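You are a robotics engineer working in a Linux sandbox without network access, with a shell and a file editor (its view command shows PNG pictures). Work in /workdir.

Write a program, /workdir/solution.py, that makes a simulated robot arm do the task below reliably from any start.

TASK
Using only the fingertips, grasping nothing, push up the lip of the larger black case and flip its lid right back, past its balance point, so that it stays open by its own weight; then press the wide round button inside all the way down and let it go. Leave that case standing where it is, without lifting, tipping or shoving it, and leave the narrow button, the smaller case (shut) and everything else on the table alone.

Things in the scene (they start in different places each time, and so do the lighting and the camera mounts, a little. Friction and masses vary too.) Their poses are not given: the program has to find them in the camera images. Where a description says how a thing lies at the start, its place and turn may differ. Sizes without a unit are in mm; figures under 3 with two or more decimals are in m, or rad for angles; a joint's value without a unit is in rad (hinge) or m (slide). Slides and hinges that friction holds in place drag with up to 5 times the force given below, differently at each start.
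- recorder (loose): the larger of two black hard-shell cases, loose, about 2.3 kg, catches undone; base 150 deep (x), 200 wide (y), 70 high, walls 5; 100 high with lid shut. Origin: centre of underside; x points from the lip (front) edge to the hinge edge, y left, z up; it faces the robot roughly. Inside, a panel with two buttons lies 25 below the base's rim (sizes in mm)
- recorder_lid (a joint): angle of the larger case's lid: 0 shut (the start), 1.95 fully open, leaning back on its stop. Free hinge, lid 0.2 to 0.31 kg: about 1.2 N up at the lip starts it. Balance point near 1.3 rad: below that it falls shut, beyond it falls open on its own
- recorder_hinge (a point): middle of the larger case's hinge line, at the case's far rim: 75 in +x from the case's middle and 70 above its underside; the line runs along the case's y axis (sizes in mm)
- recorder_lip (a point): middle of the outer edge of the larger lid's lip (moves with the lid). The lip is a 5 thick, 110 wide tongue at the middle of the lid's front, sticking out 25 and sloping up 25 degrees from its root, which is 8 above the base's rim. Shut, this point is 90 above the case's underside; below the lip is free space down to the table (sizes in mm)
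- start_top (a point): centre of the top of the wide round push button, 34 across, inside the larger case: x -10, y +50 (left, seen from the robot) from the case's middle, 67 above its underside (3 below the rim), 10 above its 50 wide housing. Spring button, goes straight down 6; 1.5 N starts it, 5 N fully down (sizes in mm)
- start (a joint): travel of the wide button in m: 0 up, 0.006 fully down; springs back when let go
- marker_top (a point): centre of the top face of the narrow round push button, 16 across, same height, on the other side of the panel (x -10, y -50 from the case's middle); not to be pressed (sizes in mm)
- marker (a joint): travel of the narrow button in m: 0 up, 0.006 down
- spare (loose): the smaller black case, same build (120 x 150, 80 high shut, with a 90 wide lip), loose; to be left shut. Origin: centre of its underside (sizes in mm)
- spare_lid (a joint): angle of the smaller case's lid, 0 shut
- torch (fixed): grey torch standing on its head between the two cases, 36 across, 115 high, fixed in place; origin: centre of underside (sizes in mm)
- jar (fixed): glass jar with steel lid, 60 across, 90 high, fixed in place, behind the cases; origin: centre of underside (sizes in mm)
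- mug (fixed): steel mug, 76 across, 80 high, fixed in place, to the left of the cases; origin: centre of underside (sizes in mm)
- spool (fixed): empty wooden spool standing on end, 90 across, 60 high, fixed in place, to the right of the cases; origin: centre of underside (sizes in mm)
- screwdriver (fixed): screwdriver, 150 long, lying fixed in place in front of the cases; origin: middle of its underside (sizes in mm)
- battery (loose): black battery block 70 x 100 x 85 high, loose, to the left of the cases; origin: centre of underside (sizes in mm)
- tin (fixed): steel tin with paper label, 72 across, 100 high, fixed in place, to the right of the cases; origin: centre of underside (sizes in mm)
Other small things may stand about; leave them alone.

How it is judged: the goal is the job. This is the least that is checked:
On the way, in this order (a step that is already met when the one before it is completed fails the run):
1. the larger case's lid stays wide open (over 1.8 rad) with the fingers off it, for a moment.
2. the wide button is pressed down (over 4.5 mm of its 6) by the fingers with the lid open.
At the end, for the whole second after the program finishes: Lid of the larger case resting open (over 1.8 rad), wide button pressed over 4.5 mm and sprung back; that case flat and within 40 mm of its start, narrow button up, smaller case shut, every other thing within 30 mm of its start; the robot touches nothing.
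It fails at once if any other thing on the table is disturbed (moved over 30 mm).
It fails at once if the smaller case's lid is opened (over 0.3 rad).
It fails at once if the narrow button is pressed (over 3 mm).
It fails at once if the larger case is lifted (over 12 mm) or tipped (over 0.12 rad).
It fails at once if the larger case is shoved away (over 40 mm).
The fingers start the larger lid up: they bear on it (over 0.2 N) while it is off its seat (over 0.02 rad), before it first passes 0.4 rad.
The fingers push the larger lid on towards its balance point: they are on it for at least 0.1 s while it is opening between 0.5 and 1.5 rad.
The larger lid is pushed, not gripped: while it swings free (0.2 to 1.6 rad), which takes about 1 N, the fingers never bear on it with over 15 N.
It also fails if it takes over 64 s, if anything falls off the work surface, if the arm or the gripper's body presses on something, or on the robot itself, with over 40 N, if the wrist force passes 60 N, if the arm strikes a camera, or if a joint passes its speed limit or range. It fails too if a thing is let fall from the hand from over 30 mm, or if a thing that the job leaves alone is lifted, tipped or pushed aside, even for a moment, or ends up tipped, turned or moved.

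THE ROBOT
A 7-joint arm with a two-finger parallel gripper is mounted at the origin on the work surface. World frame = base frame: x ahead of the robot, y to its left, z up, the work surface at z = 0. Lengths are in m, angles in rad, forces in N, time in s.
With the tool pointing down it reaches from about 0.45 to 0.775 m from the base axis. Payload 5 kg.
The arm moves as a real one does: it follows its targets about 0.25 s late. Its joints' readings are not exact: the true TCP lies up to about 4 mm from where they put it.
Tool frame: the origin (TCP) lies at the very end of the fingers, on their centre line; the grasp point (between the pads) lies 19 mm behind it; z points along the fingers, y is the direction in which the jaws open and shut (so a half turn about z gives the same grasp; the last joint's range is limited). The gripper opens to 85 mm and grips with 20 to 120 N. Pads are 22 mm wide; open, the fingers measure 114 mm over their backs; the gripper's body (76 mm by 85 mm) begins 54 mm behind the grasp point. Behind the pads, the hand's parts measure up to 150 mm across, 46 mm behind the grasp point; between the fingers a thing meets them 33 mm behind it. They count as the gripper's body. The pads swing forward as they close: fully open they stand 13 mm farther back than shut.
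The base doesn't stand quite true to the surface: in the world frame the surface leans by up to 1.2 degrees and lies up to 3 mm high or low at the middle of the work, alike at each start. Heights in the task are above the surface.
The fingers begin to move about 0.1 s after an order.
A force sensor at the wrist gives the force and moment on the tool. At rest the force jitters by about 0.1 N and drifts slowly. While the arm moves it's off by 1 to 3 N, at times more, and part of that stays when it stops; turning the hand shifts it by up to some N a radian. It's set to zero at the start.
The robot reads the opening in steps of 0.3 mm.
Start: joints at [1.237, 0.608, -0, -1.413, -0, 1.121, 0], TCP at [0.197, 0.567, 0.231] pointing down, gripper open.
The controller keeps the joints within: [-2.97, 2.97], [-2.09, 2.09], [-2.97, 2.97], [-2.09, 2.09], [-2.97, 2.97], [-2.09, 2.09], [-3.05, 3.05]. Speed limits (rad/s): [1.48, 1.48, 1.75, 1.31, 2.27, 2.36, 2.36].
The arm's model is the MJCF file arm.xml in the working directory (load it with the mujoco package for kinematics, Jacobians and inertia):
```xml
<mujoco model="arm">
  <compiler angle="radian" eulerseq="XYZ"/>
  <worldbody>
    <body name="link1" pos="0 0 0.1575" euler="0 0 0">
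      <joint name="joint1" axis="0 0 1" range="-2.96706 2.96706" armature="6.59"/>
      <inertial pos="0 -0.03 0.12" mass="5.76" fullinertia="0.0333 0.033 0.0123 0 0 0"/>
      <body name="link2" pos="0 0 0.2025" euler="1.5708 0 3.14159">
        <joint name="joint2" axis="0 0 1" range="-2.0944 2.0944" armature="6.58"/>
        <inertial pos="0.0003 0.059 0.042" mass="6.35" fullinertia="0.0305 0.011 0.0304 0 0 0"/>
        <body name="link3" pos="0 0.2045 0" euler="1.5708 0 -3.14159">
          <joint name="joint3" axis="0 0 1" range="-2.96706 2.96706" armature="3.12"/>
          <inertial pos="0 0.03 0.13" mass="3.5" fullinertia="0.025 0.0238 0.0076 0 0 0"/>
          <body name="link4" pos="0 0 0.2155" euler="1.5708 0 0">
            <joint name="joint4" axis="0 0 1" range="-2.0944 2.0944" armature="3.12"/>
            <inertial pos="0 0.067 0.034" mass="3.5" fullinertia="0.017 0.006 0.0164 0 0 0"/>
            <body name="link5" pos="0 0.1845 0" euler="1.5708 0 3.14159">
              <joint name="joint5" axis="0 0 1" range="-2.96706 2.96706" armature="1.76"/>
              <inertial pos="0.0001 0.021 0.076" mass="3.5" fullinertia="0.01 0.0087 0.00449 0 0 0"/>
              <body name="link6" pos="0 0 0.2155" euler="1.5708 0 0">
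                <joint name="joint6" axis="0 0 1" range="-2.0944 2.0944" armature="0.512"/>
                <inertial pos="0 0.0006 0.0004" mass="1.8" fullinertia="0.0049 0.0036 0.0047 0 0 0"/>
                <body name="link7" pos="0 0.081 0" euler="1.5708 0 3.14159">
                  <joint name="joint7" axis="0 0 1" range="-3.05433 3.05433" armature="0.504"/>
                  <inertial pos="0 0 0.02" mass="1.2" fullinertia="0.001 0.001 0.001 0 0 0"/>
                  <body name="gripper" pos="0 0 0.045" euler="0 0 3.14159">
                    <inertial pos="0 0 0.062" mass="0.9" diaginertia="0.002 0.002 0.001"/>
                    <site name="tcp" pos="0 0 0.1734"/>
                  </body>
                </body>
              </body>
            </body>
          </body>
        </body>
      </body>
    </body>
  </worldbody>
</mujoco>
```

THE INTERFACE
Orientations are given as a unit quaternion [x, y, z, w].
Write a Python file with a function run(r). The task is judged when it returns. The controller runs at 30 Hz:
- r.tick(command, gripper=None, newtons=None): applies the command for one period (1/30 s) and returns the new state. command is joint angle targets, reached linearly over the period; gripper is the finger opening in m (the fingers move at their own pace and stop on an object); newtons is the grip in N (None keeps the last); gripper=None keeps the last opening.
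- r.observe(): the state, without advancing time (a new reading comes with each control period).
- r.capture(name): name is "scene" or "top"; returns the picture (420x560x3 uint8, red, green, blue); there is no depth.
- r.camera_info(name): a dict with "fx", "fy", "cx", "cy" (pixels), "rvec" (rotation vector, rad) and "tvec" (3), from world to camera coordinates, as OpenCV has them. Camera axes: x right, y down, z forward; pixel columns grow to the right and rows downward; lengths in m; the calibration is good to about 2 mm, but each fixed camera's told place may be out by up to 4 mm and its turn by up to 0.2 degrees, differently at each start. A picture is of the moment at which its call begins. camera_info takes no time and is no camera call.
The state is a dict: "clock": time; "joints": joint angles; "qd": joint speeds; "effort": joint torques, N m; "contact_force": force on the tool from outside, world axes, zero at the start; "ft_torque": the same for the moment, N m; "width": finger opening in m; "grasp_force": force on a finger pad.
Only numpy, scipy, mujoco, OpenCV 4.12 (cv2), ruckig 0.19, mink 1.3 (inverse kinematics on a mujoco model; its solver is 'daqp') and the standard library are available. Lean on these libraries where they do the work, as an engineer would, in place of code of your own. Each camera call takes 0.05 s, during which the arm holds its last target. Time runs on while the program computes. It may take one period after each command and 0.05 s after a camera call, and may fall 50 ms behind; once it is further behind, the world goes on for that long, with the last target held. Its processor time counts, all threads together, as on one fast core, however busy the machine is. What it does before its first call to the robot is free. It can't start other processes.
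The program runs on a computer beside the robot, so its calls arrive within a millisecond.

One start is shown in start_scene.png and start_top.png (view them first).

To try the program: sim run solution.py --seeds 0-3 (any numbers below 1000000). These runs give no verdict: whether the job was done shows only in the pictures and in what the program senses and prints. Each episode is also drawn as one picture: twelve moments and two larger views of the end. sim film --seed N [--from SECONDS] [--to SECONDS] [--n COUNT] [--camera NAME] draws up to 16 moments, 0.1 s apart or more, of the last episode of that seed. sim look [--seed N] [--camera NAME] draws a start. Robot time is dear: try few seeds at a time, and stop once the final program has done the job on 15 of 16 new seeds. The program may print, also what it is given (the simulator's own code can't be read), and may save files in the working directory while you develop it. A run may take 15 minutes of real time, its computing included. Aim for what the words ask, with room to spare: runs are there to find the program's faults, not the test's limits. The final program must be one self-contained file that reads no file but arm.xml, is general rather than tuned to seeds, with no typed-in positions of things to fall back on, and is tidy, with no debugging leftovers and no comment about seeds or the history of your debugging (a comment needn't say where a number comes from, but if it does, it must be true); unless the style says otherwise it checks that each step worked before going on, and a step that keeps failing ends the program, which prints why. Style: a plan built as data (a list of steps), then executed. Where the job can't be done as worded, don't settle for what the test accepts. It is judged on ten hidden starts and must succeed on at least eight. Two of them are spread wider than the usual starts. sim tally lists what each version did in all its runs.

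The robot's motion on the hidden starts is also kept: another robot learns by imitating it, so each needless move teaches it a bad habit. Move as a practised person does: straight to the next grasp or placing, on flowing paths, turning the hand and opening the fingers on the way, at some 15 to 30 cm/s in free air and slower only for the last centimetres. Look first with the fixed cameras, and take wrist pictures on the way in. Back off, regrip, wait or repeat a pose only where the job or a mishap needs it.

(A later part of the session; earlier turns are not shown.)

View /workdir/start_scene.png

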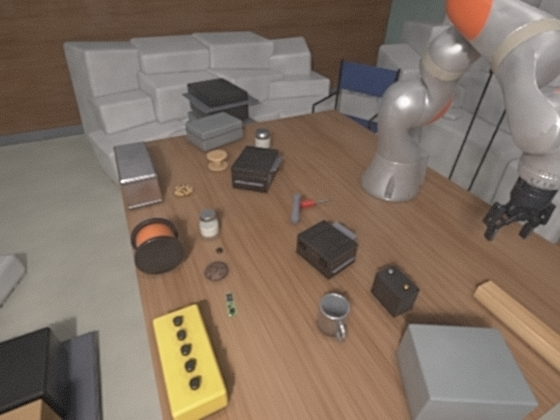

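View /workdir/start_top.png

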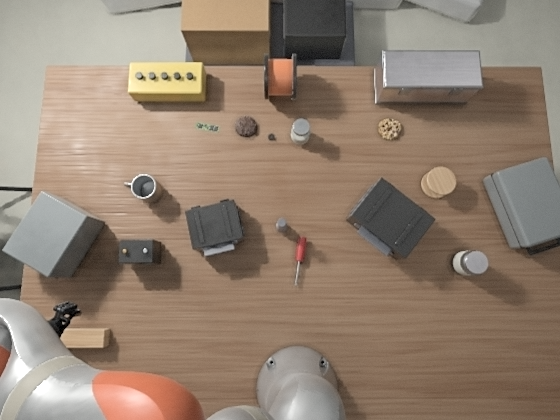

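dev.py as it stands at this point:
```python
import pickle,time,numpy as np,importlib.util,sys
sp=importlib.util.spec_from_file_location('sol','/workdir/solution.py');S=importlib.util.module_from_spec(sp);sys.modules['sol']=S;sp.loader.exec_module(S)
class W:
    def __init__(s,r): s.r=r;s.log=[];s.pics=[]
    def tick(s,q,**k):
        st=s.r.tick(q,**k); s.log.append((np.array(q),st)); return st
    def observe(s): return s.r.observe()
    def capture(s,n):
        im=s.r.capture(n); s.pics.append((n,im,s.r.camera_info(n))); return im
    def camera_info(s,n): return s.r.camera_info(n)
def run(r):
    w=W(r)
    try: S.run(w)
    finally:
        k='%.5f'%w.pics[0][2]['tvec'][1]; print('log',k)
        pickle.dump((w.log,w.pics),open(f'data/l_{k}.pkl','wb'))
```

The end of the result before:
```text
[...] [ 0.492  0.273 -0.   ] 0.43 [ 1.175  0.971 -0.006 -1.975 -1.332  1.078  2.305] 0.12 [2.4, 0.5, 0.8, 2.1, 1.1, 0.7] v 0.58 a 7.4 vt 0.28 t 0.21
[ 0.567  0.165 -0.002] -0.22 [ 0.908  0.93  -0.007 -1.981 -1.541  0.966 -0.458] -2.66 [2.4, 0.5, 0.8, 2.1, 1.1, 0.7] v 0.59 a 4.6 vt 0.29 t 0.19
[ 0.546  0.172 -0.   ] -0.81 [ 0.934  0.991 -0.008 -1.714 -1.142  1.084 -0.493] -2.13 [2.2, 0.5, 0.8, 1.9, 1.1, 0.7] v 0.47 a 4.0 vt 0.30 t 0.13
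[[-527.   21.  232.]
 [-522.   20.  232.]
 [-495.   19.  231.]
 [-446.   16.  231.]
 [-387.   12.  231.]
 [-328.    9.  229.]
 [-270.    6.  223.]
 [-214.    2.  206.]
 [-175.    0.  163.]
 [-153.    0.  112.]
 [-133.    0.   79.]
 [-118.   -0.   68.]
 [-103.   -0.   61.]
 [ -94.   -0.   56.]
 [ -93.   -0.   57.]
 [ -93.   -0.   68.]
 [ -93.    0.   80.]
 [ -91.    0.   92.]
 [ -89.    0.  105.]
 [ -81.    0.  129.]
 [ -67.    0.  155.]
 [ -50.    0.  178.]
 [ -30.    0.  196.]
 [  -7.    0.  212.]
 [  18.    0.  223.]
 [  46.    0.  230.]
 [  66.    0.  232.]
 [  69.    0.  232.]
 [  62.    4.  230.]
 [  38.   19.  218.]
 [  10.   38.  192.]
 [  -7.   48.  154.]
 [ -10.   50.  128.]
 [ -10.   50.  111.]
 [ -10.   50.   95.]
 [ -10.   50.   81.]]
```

```bash
cd /workdir; sim run dev.py --seeds 0-1; ls pics
```

```text
seed 0: ran (14.04 s, 0.12 s of it while the program computed)
  peaks (forces smoothed over 0.04 s; joint_speed as a share of its limit): {'wrist_N': 44.18, 'joint_speed': 0.53}
  printed:
    Case(origin=array([0.52260449, 0.28210437, 0.00483631]), yaw=np.float64(-0.3991251510952995))
    reach to the lip 0.225
    slide under the lip 2.1917
    lift the lip 2.6917
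    push the lid over 3.4917
    come over the button 5.4917
    lower to the button 6.5917
    open 1.0
    log 0.55872
seed 1: ran (16.0 s, 0.08 s of it while the program computed)
  peaks (forces smoothed over 0.04 s; joint_speed as a share of its limit): {'wrist_N': 51.36, 'joint_speed': 0.58}
  printed:
    Case(origin=array([ 0.59918176, -0.21496884, -0.00226845]), yaw=np.float64(0.3955780979698515))
    reach to the lip 0.1833
    slide under the lip 4.3833
    lift the lip 4.8833
    push the lid over 5.6833
    come over the button 7.85
    lower to the button 9.0167
    open 1.0
    log 0.55623
seed 0 drawn, picture: /workdir/pics/film_14_0.png
seed 1 drawn, picture: /workdir/pics/film_14_1.png
2 run
film_14_0.png
film_14_1.png
look_1.png
look_2.png
look_3.png
look_4.png
look_5.png
look_6.png
m_scene.png
m_top.png
z.png
```

View /workdir/pics/film_14_0.png

```bash
cd /workdir; cat > an.py <<'E'
import sys,pickle,numpy as np,solution as S
np.set_printoptions(precision=1,suppress=True,linewidth=200,floatmode='fixed')
class R:
    def __init__(s,p): s.p={n:(i,c) for n,i,c in p[:2]}
    def capture(s,n): return s.p[n][0]
    def camera_info(s,n): return s.p[n][1]
arm=S.Arm()
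def load(k):
    log,pics=pickle.load(open(f'data/l_{k}.pkl','rb')); r=R(pics)
    return log,S.find_case(S.View(r,'top'),S.View(r,'scene'))
if __name__=='__main__':
  log,c=load(sys.argv[1]); st=int(sys.argv[2]); a,b=map(float,sys.argv[3:5])
  for q,s in log[::st]:
    if not a<=s['clock']<=b: continue
    pc=c.from_world(arm.tcp(q))*1e3; p,ax=arm.pose(s['joints']); P=c.from_world(p+.011*ax[:,0]*np.sign((c.axes.T@ax[:,0])[0]))*1e3
    print('%.2f'%s['clock'],pc,c.from_world(p)*1e3,'rho %.1f al %.0f'%(np.hypot(P[0]-75,P[2]-70),np.degrees(np.arctan2(P[2]-70,75-P[0]))),'F',s['contact_force']@c.axes,'w %.1f'%(s['width']*1e3),'g %.1f'%s['grasp_force'])
E
python an.py 0.55872 3 0 8; python an.py 0.55872 2 8 13
```

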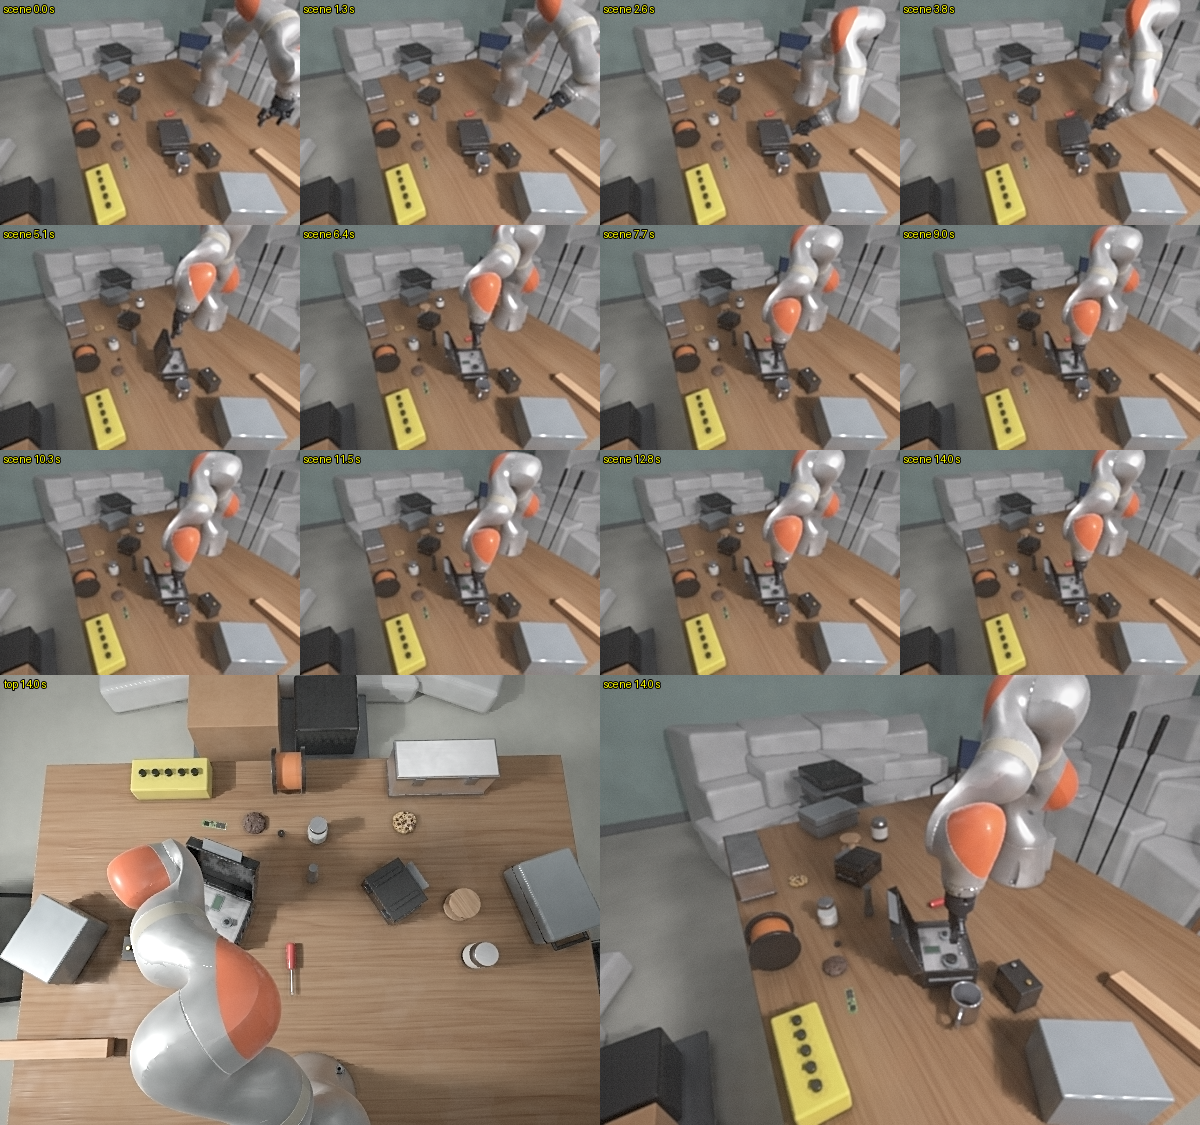

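```text
0.26 [-411.1  135.7  226.5] [-411.1  135.7  226.5] rho 509.9 al 18 F [-0.1  0.1  0.0] w 85.3 g 0.0
0.36 [-409.8  135.0  226.5] [-411.1  135.7  226.5] rho 509.9 al 18 F [ 0.0 -0.2  0.0] w 81.9 g 0.0
0.46 [-404.4  131.9  226.5] [-410.6  135.4  226.5] rho 509.5 al 18 F [-0.0  0.1  0.2] w 68.6 g 0.0
0.56 [-394.3  126.1  226.4] [-408.5  134.2  226.5] rho 507.4 al 18 F [-1.1  0.7 -0.6] w 54.1 g 0.0
0.66 [-379.3  117.5  226.3] [-403.3  131.2  226.4] rho 502.3 al 18 F [-1.1  0.7  0.2] w 38.7 g 0.0
0.76 [-359.8  106.3  226.2] [-394.2  125.8  226.1] rho 493.3 al 18 F [-2.1 -1.7  1.5] w 22.8 g 0.0
0.86 [-336.8   93.2  225.9] [-380.8  117.9  225.5] rho 480.1 al 19 F [ 1.0 -1.0  0.1] w 7.2 g 0.0
0.96 [-313.2   79.7  225.4] [-363.3  107.5  224.7] rho 462.9 al 20 F [-1.4 -1.6 -0.0] w 1.1 g 0.0
1.06 [-289.5   66.2  224.5] [-342.7   95.2  223.7] rho 442.7 al 21 F [-1.2  1.6  0.3] w 1.1 g 0.0
1.16 [-265.8   52.6  222.7] [-320.3   82.1  222.7] rho 421.0 al 22 F [ 0.1  1.1 -0.1] w 1.1 g 0.0
1.26 [-242.1   39.2  219.2] [-296.9   68.7  221.5] rho 398.6 al 23 F [-1.7 -0.1 -0.2] w 1.1 g 0.0
1.36 [-219.2   26.3  212.6] [-273.1   55.3  219.7] rho 375.9 al 24 F [-2.0  3.2 -1.7] w 1.1 g 0.0
1.46 [-198.0   14.7  200.1] [-249.3   42.2  216.3] rho 353.0 al 25 F [-0.6 -0.5 -1.0] w 1.1 g 0.0
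1.56 [-181.0    6.5  179.2] [-226.3   30.1  210.0] rho 329.7 al 26 F [-2.2  0.1  1.2] w 1.1 g 0.0
1.66 [-169.2    2.3  153.3] [-205.4   19.7  198.4] rho 306.0 al 26 F [ 0.9 -0.6  2.0] w 1.1 g 0.0
1.76 [-159.3    0.7  126.7] [-188.0   12.2  181.2] rho 283.1 al 25 F [-0.9 -0.2 -1.3] w 1.1 g 0.0
1.86 [-149.4    0.1  103.6] [-174.1    7.4  159.8] rho 262.0 al 22 F [ 2.1 -2.1 -1.0] w 1.1 g 0.0
1.96 [-139.4    0.0   86.6] [-162.6    4.7  136.9] rho 243.4 al 18 F [ 1.9 -2.0 -1.3] w 1.1 g 0.0
2.06 [-130.1   -0.0   76.1] [-152.4    3.0  115.6] rho 227.7 al 14 F [ 0.0 -0.6 -1.0] w 1.1 g 0.0
2.16 [-122.5    0.0   70.6] [-142.8    1.9   98.2] rho 214.7 al 10 F [-1.3 -1.1 -2.2] w 1.1 g 0.0
2.26 [-115.2   -0.0   66.8] [-134.0    1.1   85.5] rho 204.2 al 7 F [ 0.3  0.1 -0.3] w 1.1 g 0.0
2.36 [-107.8   -0.0   63.2] [-126.0    0.7   76.8] rho 195.3 al 5 F [-0.9 -0.5 -1.3] w 1.1 g 0.0
2.46 [-100.5   -0.0   59.5] [-118.3    0.4   70.6] rho 187.2 al 3 F [-0.5 -0.6 -1.2] w 1.1 g 0.0
2.56 [-94.9  -0.0  56.7] [-110.8    0.3   65.7] rho 179.5 al 2 F [-0.4 -0.7  0.0] w 1.1 g 0.0
2.66 [-93.3   0.0  56.0] [-103.9    0.2   61.8] rho 172.6 al 0 F [ 0.2 -0.5 -0.7] w 1.1 g 0.0
2.76 [-93.3   0.0  56.2] [-98.9   0.1  59.0] rho 167.6 al -1 F [ 0.3  0.4 -1.5] w 1.1 g 0.0
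2.86 [-93.4   0.0  58.8] [-96.1   0.0  57.6] rho 164.8 al -1 F [-0.0 -0.9 -0.6] w 1.1 g 0.0
2.96 [-93.4   0.0  64.3] [-94.7  -0.0  57.6] rho 163.4 al -1 F [-0.4 -0.5 -0.8] w 1.1 g 0.0
3.06 [-93.3   0.0  70.2] [-94.0  -0.0  59.8] rho 162.6 al -0 F [-0.1 -0.6 -0.5] w 1.1 g 0.0
3.16 [-93.0   0.0  76.1] [-93.7  -0.0  63.8] rho 162.2 al 1 F [-0.7 -0.9 -1.6] w 1.1 g 0.0
3.26 [-92.5   0.0  81.9] [-93.4  -0.0  68.7] rho 162.0 al 3 F [ 0.4 -0.3 -2.1] w 1.1 g 0.5
3.36 [-91.8   0.0  87.8] [-93.0  -0.0  74.1] rho 161.9 al 5 F [ 0.2 -1.5 -2.7] w 1.1 g 0.5
3.46 [-90.9   0.0  93.6] [-92.6  -0.0  79.7] rho 161.8 al 7 F [-0.2 -0.5 -1.9] w 1.1 g 0.5
3.56 [-89.8   0.0  99.5] [-91.9  -0.0  85.5] rho 161.8 al 9 F [ 0.7 -1.5 -2.6] w 1.1 g 0.5
3.66 [-87.8   0.0 107.9] [-91.0  -0.0  91.3] rho 161.7 al 11 F [-0.8 -1.0 -3.0] w 1.1 g 0.5
3.76 [-84.1   0.0 120.2] [-89.8  -0.1  97.9] rho 161.7 al 13 F [-0.1 -0.5 -2.2] w 1.1 g 0.5
3.86 [-78.9   0.0 133.2] [-87.7  -0.3 106.4] rho 161.5 al 16 F [-0.5  0.1 -2.9] w 1.1 g 0.6
3.96 [-72.9   0.0 145.5] [-84.2  -0.5 116.9] rho 161.1 al 20 F [-1.7  0.9 -2.7] w 1.1 g 0.6
4.06 [-66.1   0.0 156.9] [-79.7  -0.8 128.3] rho 160.7 al 24 F [-0.6 -0.3 -0.4] w 1.1 g 0.6
4.16 [-58.6   0.0 167.5] [-74.2  -1.0 139.8] rho 160.4 al 29 F [ 0.2 -2.3 -2.4] w 1.1 g 0.6
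4.26 [-50.5   0.0 177.3] [-67.8  -1.3 151.0] rho 160.2 al 33 F [-0.4 -0.9 -0.4] w 1.1 g 0.5
4.36 [-41.6   0.0 186.4] [-60.6  -1.4 161.6] rho 160.0 al 38 F [-1.3 -0.3 -2.5] w 1.1 g 0.5
4.46 [-32.0   0.0 194.8] [-52.7  -1.5 171.6] rho 159.9 al 42 F [-0.6  0.9 -2.5] w 1.1 g 0.4
4.56 [-21.6   0.0 202.7] [-44.0  -1.5 181.0] rho 159.8 al 47 F [-1.1  1.4 -2.3] w 1.1 g 0.4
4.66 [-10.4   0.0 209.8] [-34.6  -1.5 189.8] rho 159.8 al 51 F [-0.1 -1.0 -1.3] w 1.1 g 0.4
4.76 [  1.8   0.0 216.2] [-24.3  -1.6 197.9] rho 159.7 al 56 F [-1.5 -1.6 -0.2] w 1.1 g 0.3
4.86 [ 14.5   0.0 221.6] [-13.2  -1.5 205.3] rho 159.6 al 61 F [-0.2 -1.1 -0.9] w 1.1 g 0.3
4.96 [ 27.3   0.0 225.8] [ -1.4  -1.5 211.9] rho 159.5 al 66 F [-0.8 -0.5  0.4] w 1.1 g 0.2
5.06 [ 40.1   0.0 228.8] [ 10.9  -1.3 217.5] rho 159.5 al 70 F [-0.8 -1.9 -1.3] w 1.1 g 0.2
5.16 [ 52.4   0.0 230.8] [ 23.4  -1.1 222.2] rho 159.7 al 75 F [-2.1 -2.6 -2.6] w 1.1 g 0.1
5.26 [ 62.2   0.0 231.7] [ 35.8  -0.7 225.7] rho 159.9 al 80 F [ 0.3 -1.6  0.4] w 1.1 g 0.1
5.36 [ 67.5   0.0 231.9] [ 47.4  -0.4 228.3] rho 160.2 al 84 F [-0.1 -0.4  0.7] w 1.1 g 0.0
5.46 [ 68.7   0.0 231.9] [ 56.6  -0.2 229.9] rho 160.7 al 87 F [-0.1 -1.3  0.5] w 1.1 g 0.0
5.56 [ 68.6   0.1 231.9] [ 62.6  -0.1 230.9] rho 161.2 al 89 F [ 0.6 -0.5  1.0] w 1.1 g 0.0
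5.66 [ 66.2   1.6 231.1] [ 65.7  -0.0 231.4] rho 161.5 al 91 F [ 0.2 -0.4  0.2] w 1.1 g 0.0
5.76 [ 59.5   5.9 228.7] [ 66.5   0.5 231.4] rho 161.5 al 91 F [ 0.5 -1.3  0.3] w 1.1 g 0.0
5.86 [ 48.1  13.1 223.7] [ 64.4   2.4 230.5] rho 160.5 al 90 F [ 0.5 -1.5  0.3] w 1.1 g 0.0
5.96 [ 33.3  22.5 215.0] [ 58.5   6.4 228.0] rho 158.1 al 88 F [ 1.0 -0.7  0.8] w 1.1 g 0.0
6.06 [ 18.3  32.0 202.4] [ 49.0  12.8 223.2] rho 153.9 al 84 F [ 0.7 -0.7  0.7] w 1.1 g 0.0
6.16 [  5.9  39.9 186.2] [ 36.9  20.8 215.2] rho 147.7 al 79 F [-1.1 -1.2  1.5] w 1.1 g 0.0
6.26 [ -3.1  45.6 167.2] [ 24.1  29.1 203.8] rho 139.7 al 73 F [-1.9 -2.4  1.5] w 1.1 g 0.0
6.36 [ -7.9  48.7 148.4] [ 12.5  36.6 189.2] rho 129.9 al 67 F [-1.1 -0.9  0.5] w 1.1 g 0.0
6.46 [ -9.6  49.8 134.1] [  3.5  42.3 172.5] rho 119.0 al 59 F [-1.1 -0.8 -0.8] w 1.1 g 0.0
6.56 [-10.0  50.0 124.7] [ -2.7  46.1 156.1] rho 108.9 al 52 F [-2.3 -3.1 -0.7] w 1.1 g 0.0
6.66 [-10.0  50.0 116.6] [ -6.3  48.2 142.3] rho 100.8 al 46 F [ 0.8  0.2 -0.5] w 1.1 g 0.0
6.76 [-10.0  50.0 108.4] [ -8.2  49.2 130.9] rho 94.4 al 40 F [-0.7 -1.0  0.2] w 1.1 g 0.0
6.86 [-10.0  50.0 100.3] [ -9.1  49.7 121.1] rho 89.2 al 35 F [ 0.0 -0.8  0.9] w 1.1 g 0.0
6.96 [-10.0  50.0  92.1] [ -9.6  49.9 112.2] rho 84.8 al 30 F [-0.9 -1.1  0.4] w 1.1 g 0.0
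7.06 [-10.0  50.0  84.3] [ -9.8  50.0 103.7] rho 81.1 al 25 F [-0.7 -1.0  0.6] w 1.1 g 0.0
7.16 [-10.0  50.0  79.7] [-9.9 50.0 95.5] rho 78.1 al 19 F [-0.6  0.7  1.5] w 1.1 g 0.0
7.26 [-10.0  50.0  79.0] [-9.9 50.0 88.5] rho 76.2 al 14 F [-0.9 -0.3 -0.8] w 1.1 g 0.0
7.41 [-10.0  50.0  79.0] [-10.0  50.0  82.4] rho 75.0 al 10 F [-1.0 -0.5  0.1] w 1.1 g 0.0
7.51 [-10.0  50.0  79.0] [-10.0  50.0  80.6] rho 74.8 al 8 F [-0.8 -0.5 -0.3] w 1.1 g 0.0
7.61 [-10.0  50.0  79.0] [-10.0  50.0  79.8] rho 74.7 al 8 F [-0.5 -0.5 -0.1] w 1.1 g 0.0
7.71 [-10.0  50.0  79.0] [-10.0  50.0  79.4] rho 74.6 al 7 F [-0.6 -0.5  0.1] w 1.1 g 0.0
7.81 [-10.0  50.0  79.0] [-10.0  50.0  79.2] rho 74.6 al 7 F [-0.3 -0.5 -0.1] w 1.1 g 0.0
7.91 [-10.0  50.0  78.2] [-10.0  50.0  79.0] rho 74.5 al 7 F [-0.6 -0.5  0.2] w 1.1 g 0.0
8.04 [-10.0  50.0  77.1] [-10.0  50.0  78.6] rho 74.5 al 7 F [-0.7 -0.5  0.0] w 1.1 g 0.0
8.11 [-10.0  50.0  76.6] [-10.0  50.0  78.2] rho 74.5 al 6 F [-0.3 -0.5  0.2] w 1.1 g 0.0
8.18 [-10.0  50.0  76.1] [-10.0  50.0  77.8] rho 74.4 al 6 F [-0.7 -0.3  0.2] w 1.1 g 0.0
8.24 [-10.0  50.0  75.5] [-10.0  50.0  77.3] rho 74.4 al 6 F [-0.5 -0.5  0.4] w 1.1 g 0.0
8.31 [-10.0  50.0  75.0] [-10.0  50.0  76.9] rho 74.3 al 5 F [-0.6 -0.9  0.2] w 1.1 g 0.0
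8.38 [-10.0  50.0  74.5] [-10.0  50.0  76.3] rho 74.3 al 5 F [-0.4 -0.9 -0.2] w 1.1 g 0.0
8.44 [-10.0  50.0  73.9] [-10.0  50.0  75.8] rho 74.2 al 5 F [-0.9 -0.9  0.1] w 1.1 g 0.0
8.51 [-10.0  50.0  73.4] [-10.0  50.0  75.3] rho 74.2 al 4 F [-0.8 -0.3  0.0] w 1.1 g 0.0
8.57 [-10.0  50.0  72.9] [-10.0  50.0  74.8] rho 74.1 al 4 F [-0.4 -0.8 -0.2] w 1.1 g 0.0
8.64 [-10.0  50.0  72.3] [-10.0  50.0  74.2] rho 74.1 al 3 F [-0.5 -1.2 -0.0] w 1.1 g 0.0
8.71 [-10.0  50.0  71.8] [-10.0  50.0  73.7] rho 74.1 al 3 F [-0.3 -1.0  0.4] w 1.1 g 0.0
8.78 [-10.0  50.0  71.3] [-10.0  50.0  73.2] rho 74.1 al 2 F [ 0.3 -0.4 -0.0] w 1.1 g 0.0
8.84 [-10.0  50.0  70.7] [-10.0  50.0  72.7] rho 74.0 al 2 F [-0.6 -0.7 -0.0] w 1.1 g 0.0
8.91 [-10.0  50.0  70.2] [-10.0  50.0  72.1] rho 74.0 al 2 F [-0.5 -1.0  0.2] w 1.1 g 0.0
8.97 [-10.0  50.0  69.7] [-10.0  50.0  71.6] rho 74.0 al 1 F [-0.3 -1.2  0.4] w 1.1 g 0.0
9.04 [-10.0  50.0  69.1] [-10.0  50.0  71.0] rho 74.0 al 1 F [-0.6 -0.9  0.5] w 1.1 g 0.0
9.11 [-10.0  50.0  68.6] [-10.0  50.0  70.5] rho 74.0 al 0 F [-0.8 -1.0  0.1] w 1.1 g 0.0
9.18 [-10.0  50.0  68.1] [-10.0  50.0  70.0] rho 74.0 al -0 F [-0.6 -0.8  0.2] w 1.1 g 0.0
9.24 [-10.0  50.0  67.5] [-10.0  50.0  69.4] rho 74.0 al -0 F [-0.6 -0.7 -0.1] w 1.1 g 0.0
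9.31 [-10.0  50.0  67.0] [-10.0  50.0  68.9] rho 74.0 al -1 F [-0.4 -1.1  0.1] w 1.1 g 0.0
9.38 [-10.0  50.0  66.5] [-10.0  50.0  68.4] rho 74.0 al -1 F [-0.4 -0.5  0.3] w 1.1 g 0.0
9.44 [-10.0  50.0  65.9] [-10.0  50.0  67.9] rho 74.0 al -2 F [-0.8 -0.6  0.7] w 1.1 g 0.0
9.51 [-10.0  50.0  65.4] [-10.0  50.0  67.3] rho 74.1 al -2 F [-0.7 -0.6 -0.1] w 1.1 g 0.0
9.57 [-10.0  50.0  64.9] [-10.0  50.0  66.8] rho 74.1 al -2 F [-0.3 -0.7 -0.1] w 1.1 g 0.0
9.64 [-10.0  50.0  64.3] [-10.0  50.0  66.2] rho 74.1 al -3 F [ 0.2 -0.9  0.2] w 1.1 g 0.0
9.71 [-10.0  50.0  63.8] [-10.0  50.0  65.7] rho 74.1 al -3 F [-0.5 -0.8 -0.1] w 1.1 g 0.0
9.78 [-10.0  50.0  63.3] [-10.0  50.0  65.2] rho 74.2 al -4 F [-0.6 -0.8  0.2] w 1.1 g 0.0
9.84 [-10.0  50.0  62.7] [-10.0  50.0  64.6] rho 74.2 al -4 F [-0.4 -0.8  0.4] w 1.1 g 0.0
9.91 [-10.0  50.0  62.2] [-10.0  50.0  64.1] rho 74.2 al -5 F [-0.7 -0.7 -0.1] w 1.1 g 0.0
9.97 [-10.0  50.0  61.7] [-10.0  50.0  63.6] rho 74.3 al -5 F [-1.0 -0.8  0.1] w 1.1 g 0.0
10.04 [-10.0  50.0  61.1] [-10.0  50.0  63.0] rho 74.3 al -5 F [-0.8 -0.6  0.1] w 1.1 g 0.0
10.11 [-10.0  50.0  60.6] [-10.0  50.0  62.5] rho 74.4 al -6 F [-0.6 -0.8  0.2] w 1.1 g 0.0
10.18 [-10.0  50.0  60.1] [-10.0  50.0  62.0] rho 74.4 al -6 F [-0.9 -0.7  1.8] w 1.1 g 0.8
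10.24 [-10.0  50.0  59.5] [-10.0  50.0  61.5] rho 74.5 al -7 F [-1.3 -1.0  2.3] w 1.1 g 0.9
10.31 [-10.0  50.0  59.0] [-10.0  50.0  61.0] rho 74.6 al -7 F [-0.9 -1.5  2.1] w 1.1 g 1.1
10.38 [-10.0  50.0  58.5] [-10.0  50.0  60.5] rho 74.6 al -7 F [-1.0 -1.4  2.7] w 1.1 g 1.2
10.44 [-10.0  50.0  57.9] [-10.0  50.0  59.9] rho 74.7 al -8 F [-1.5 -0.9  3.1] w 1.1 g 1.4
10.51 [-10.0  50.0  57.4] [-10.0  50.0  59.4] rho 74.8 al -8 F [-1.2 -1.4  3.4] w 1.1 g 1.5
10.57 [-10.0  50.0  56.9] [-10.0  50.0  58.9] rho 74.9 al -9 F [-1.6 -1.6  3.7] w 1.1 g 1.7
10.64 [-10.0  50.0  56.3] [-10.0  50.0  58.3] rho 74.9 al -9 F [-1.3 -2.0  3.7] w 1.1 g 1.8
10.71 [-10.0  50.0  55.8] [-10.0  50.0  57.8] rho 75.0 al -9 F [-1.5 -1.7  4.3] w 1.1 g 2.0
10.78 [-10.0  50.0  55.3] [-10.0  50.0  57.3] rho 75.1 al -10 F [-1.9 -1.9  4.6] w 1.1 g 2.1
10.84 [-10.0  50.0  54.7] [-10.0  50.0  56.8] rho 75.2 al -10 F [-1.8 -1.9  4.5] w 1.1 g 2.3
10.91 [-10.0  50.0  54.2] [-10.0  50.0  56.2] rho 75.3 al -11 F [-2.0 -2.3  9.6] w 1.1 g 4.9
10.97 [-10.0  50.0  54.2] [-10.0  50.1  56.0] rho 75.3 al -11 F [-4.2 -5.3 21.0] w 1.1 g 10.4
11.04 [-10.0  50.0  54.2] [-10.0  50.1  55.8] rho 75.3 al -11 F [-5.9 -7.1 29.0] w 1.1 g 14.4
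11.11 [-10.0  50.0  54.2] [-10.0  50.2  55.7] rho 75.3 al -11 F [-7.0 -8.6 34.2] w 1.1 g 17.1
11.18 [-10.0  50.0  54.2] [-10.0  50.2  55.6] rho 75.3 al -11 F [-7.8 -9.6 37.6] w 1.1 g 18.8
11.24 [-10.0  50.0  54.2] [-9.9 50.2 55.5] rho 75.3 al -11 F [-7.9 -9.9 39.7] w 1.1 g 19.9
11.31 [-10.0  50.0  54.2] [-9.9 50.2 55.5] rho 75.3 al -11 F [ -8.3 -10.4  41.1] w 1.1 g 20.5
11.38 [-10.0  50.0  54.2] [-9.9 50.2 55.5] rho 75.3 al -11 F [ -8.4 -10.9  41.8] w 1.1 g 20.9
11.44 [-10.0  50.0  55.9] [-9.9 50.2 55.5] rho 75.3 al -11 F [ -8.5 -10.8  42.4] w 1.1 g 21.2
11.51 [-10.0  50.0  59.2] [-10.0  50.2  55.6] rho 75.3 al -11 F [ -8.0 -10.2  37.7] w 1.1 g 19.0
11.57 [-10.0  50.0  62.5] [-10.0  50.1  56.1] rho 75.3 al -11 F [-4.9 -5.9 16.8] w 1.1 g 8.4
11.64 [-10.0  50.0  65.9] [-10.1  50.0  57.1] rho 75.2 al -10 F [-1.8 -2.3  4.7] w 1.1 g 2.2
11.71 [-10.0  50.0  69.2] [-10.0  50.0  59.2] rho 74.8 al -8 F [-1.5 -1.9  3.2] w 1.1 g 1.6
11.78 [-10.0  50.0  72.5] [-10.0  50.0  61.7] rho 74.5 al -6 F [-0.8 -1.8  1.8] w 1.1 g 0.8
11.84 [-10.0  50.0  75.9] [-10.0  50.0  64.6] rho 74.2 al -4 F [-0.6 -1.4 -0.1] w 1.1 g 0.0
11.91 [-10.0  50.0  79.2] [-10.0  50.0  67.7] rho 74.0 al -2 F [ 0.1 -0.7  0.4] w 1.1 g 0.0
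11.97 [-10.0  50.0  82.5] [-10.0  50.0  70.8] rho 74.0 al 1 F [ 0.1 -1.1 -0.5] w 1.1 g 0.0
12.04 [-10.0  50.0  85.9] [-10.0  50.0  74.1] rho 74.1 al 3 F [-0.6 -1.0 -0.5] w 1.1 g 0.0
12.11 [-10.0  50.0  89.2] [-10.0  50.0  77.3] rho 74.3 al 6 F [-0.2 -0.9 -0.3] w 1.1 g 0.0
12.18 [-10.0  50.0  92.5] [-10.0  50.0  80.7] rho 74.7 al 8 F [-0.2 -0.7 -0.6] w 1.1 g 0.0
12.24 [-10.0  50.0  95.9] [-10.0  50.0  84.0] rho 75.3 al 11 F [-0.6 -0.1 -0.5] w 1.1 g 0.0
12.31 [-10.0  50.0  99.2] [-10.0  50.0  87.3] rho 76.0 al 13 F [-0.4 -0.7 -0.1] w 1.1 g 0.0
12.38 [-10.0  50.0 102.5] [-10.0  50.0  90.6] rho 76.8 al 16 F [-0.9 -0.5 -0.9] w 1.1 g 0.0
12.44 [-10.0  50.0 105.9] [-10.0  50.0  93.9] rho 77.7 al 18 F [-1.5 -0.5  0.4] w 1.1 g 0.0
12.51 [-10.0  50.0 109.2] [-10.0  50.0  97.3] rho 78.8 al 20 F [-1.2  0.3 -0.6] w 1.1 g 0.0
12.57 [-10.0  50.0 112.5] [-10.0  50.0 100.6] rho 80.1 al 22 F [-0.8  0.1 -0.2] w 1.1 g 0.0
12.64 [-10.0  50.0 115.9] [-10.0  50.0 103.9] rho 81.4 al 25 F [-1.1 -0.5  0.2] w 1.1 g 0.0
12.71 [-10.0  50.0 119.2] [-10.0  50.0 107.3] rho 82.8 al 27 F [-0.5 -1.4  0.1] w 1.1 g 0.0
```

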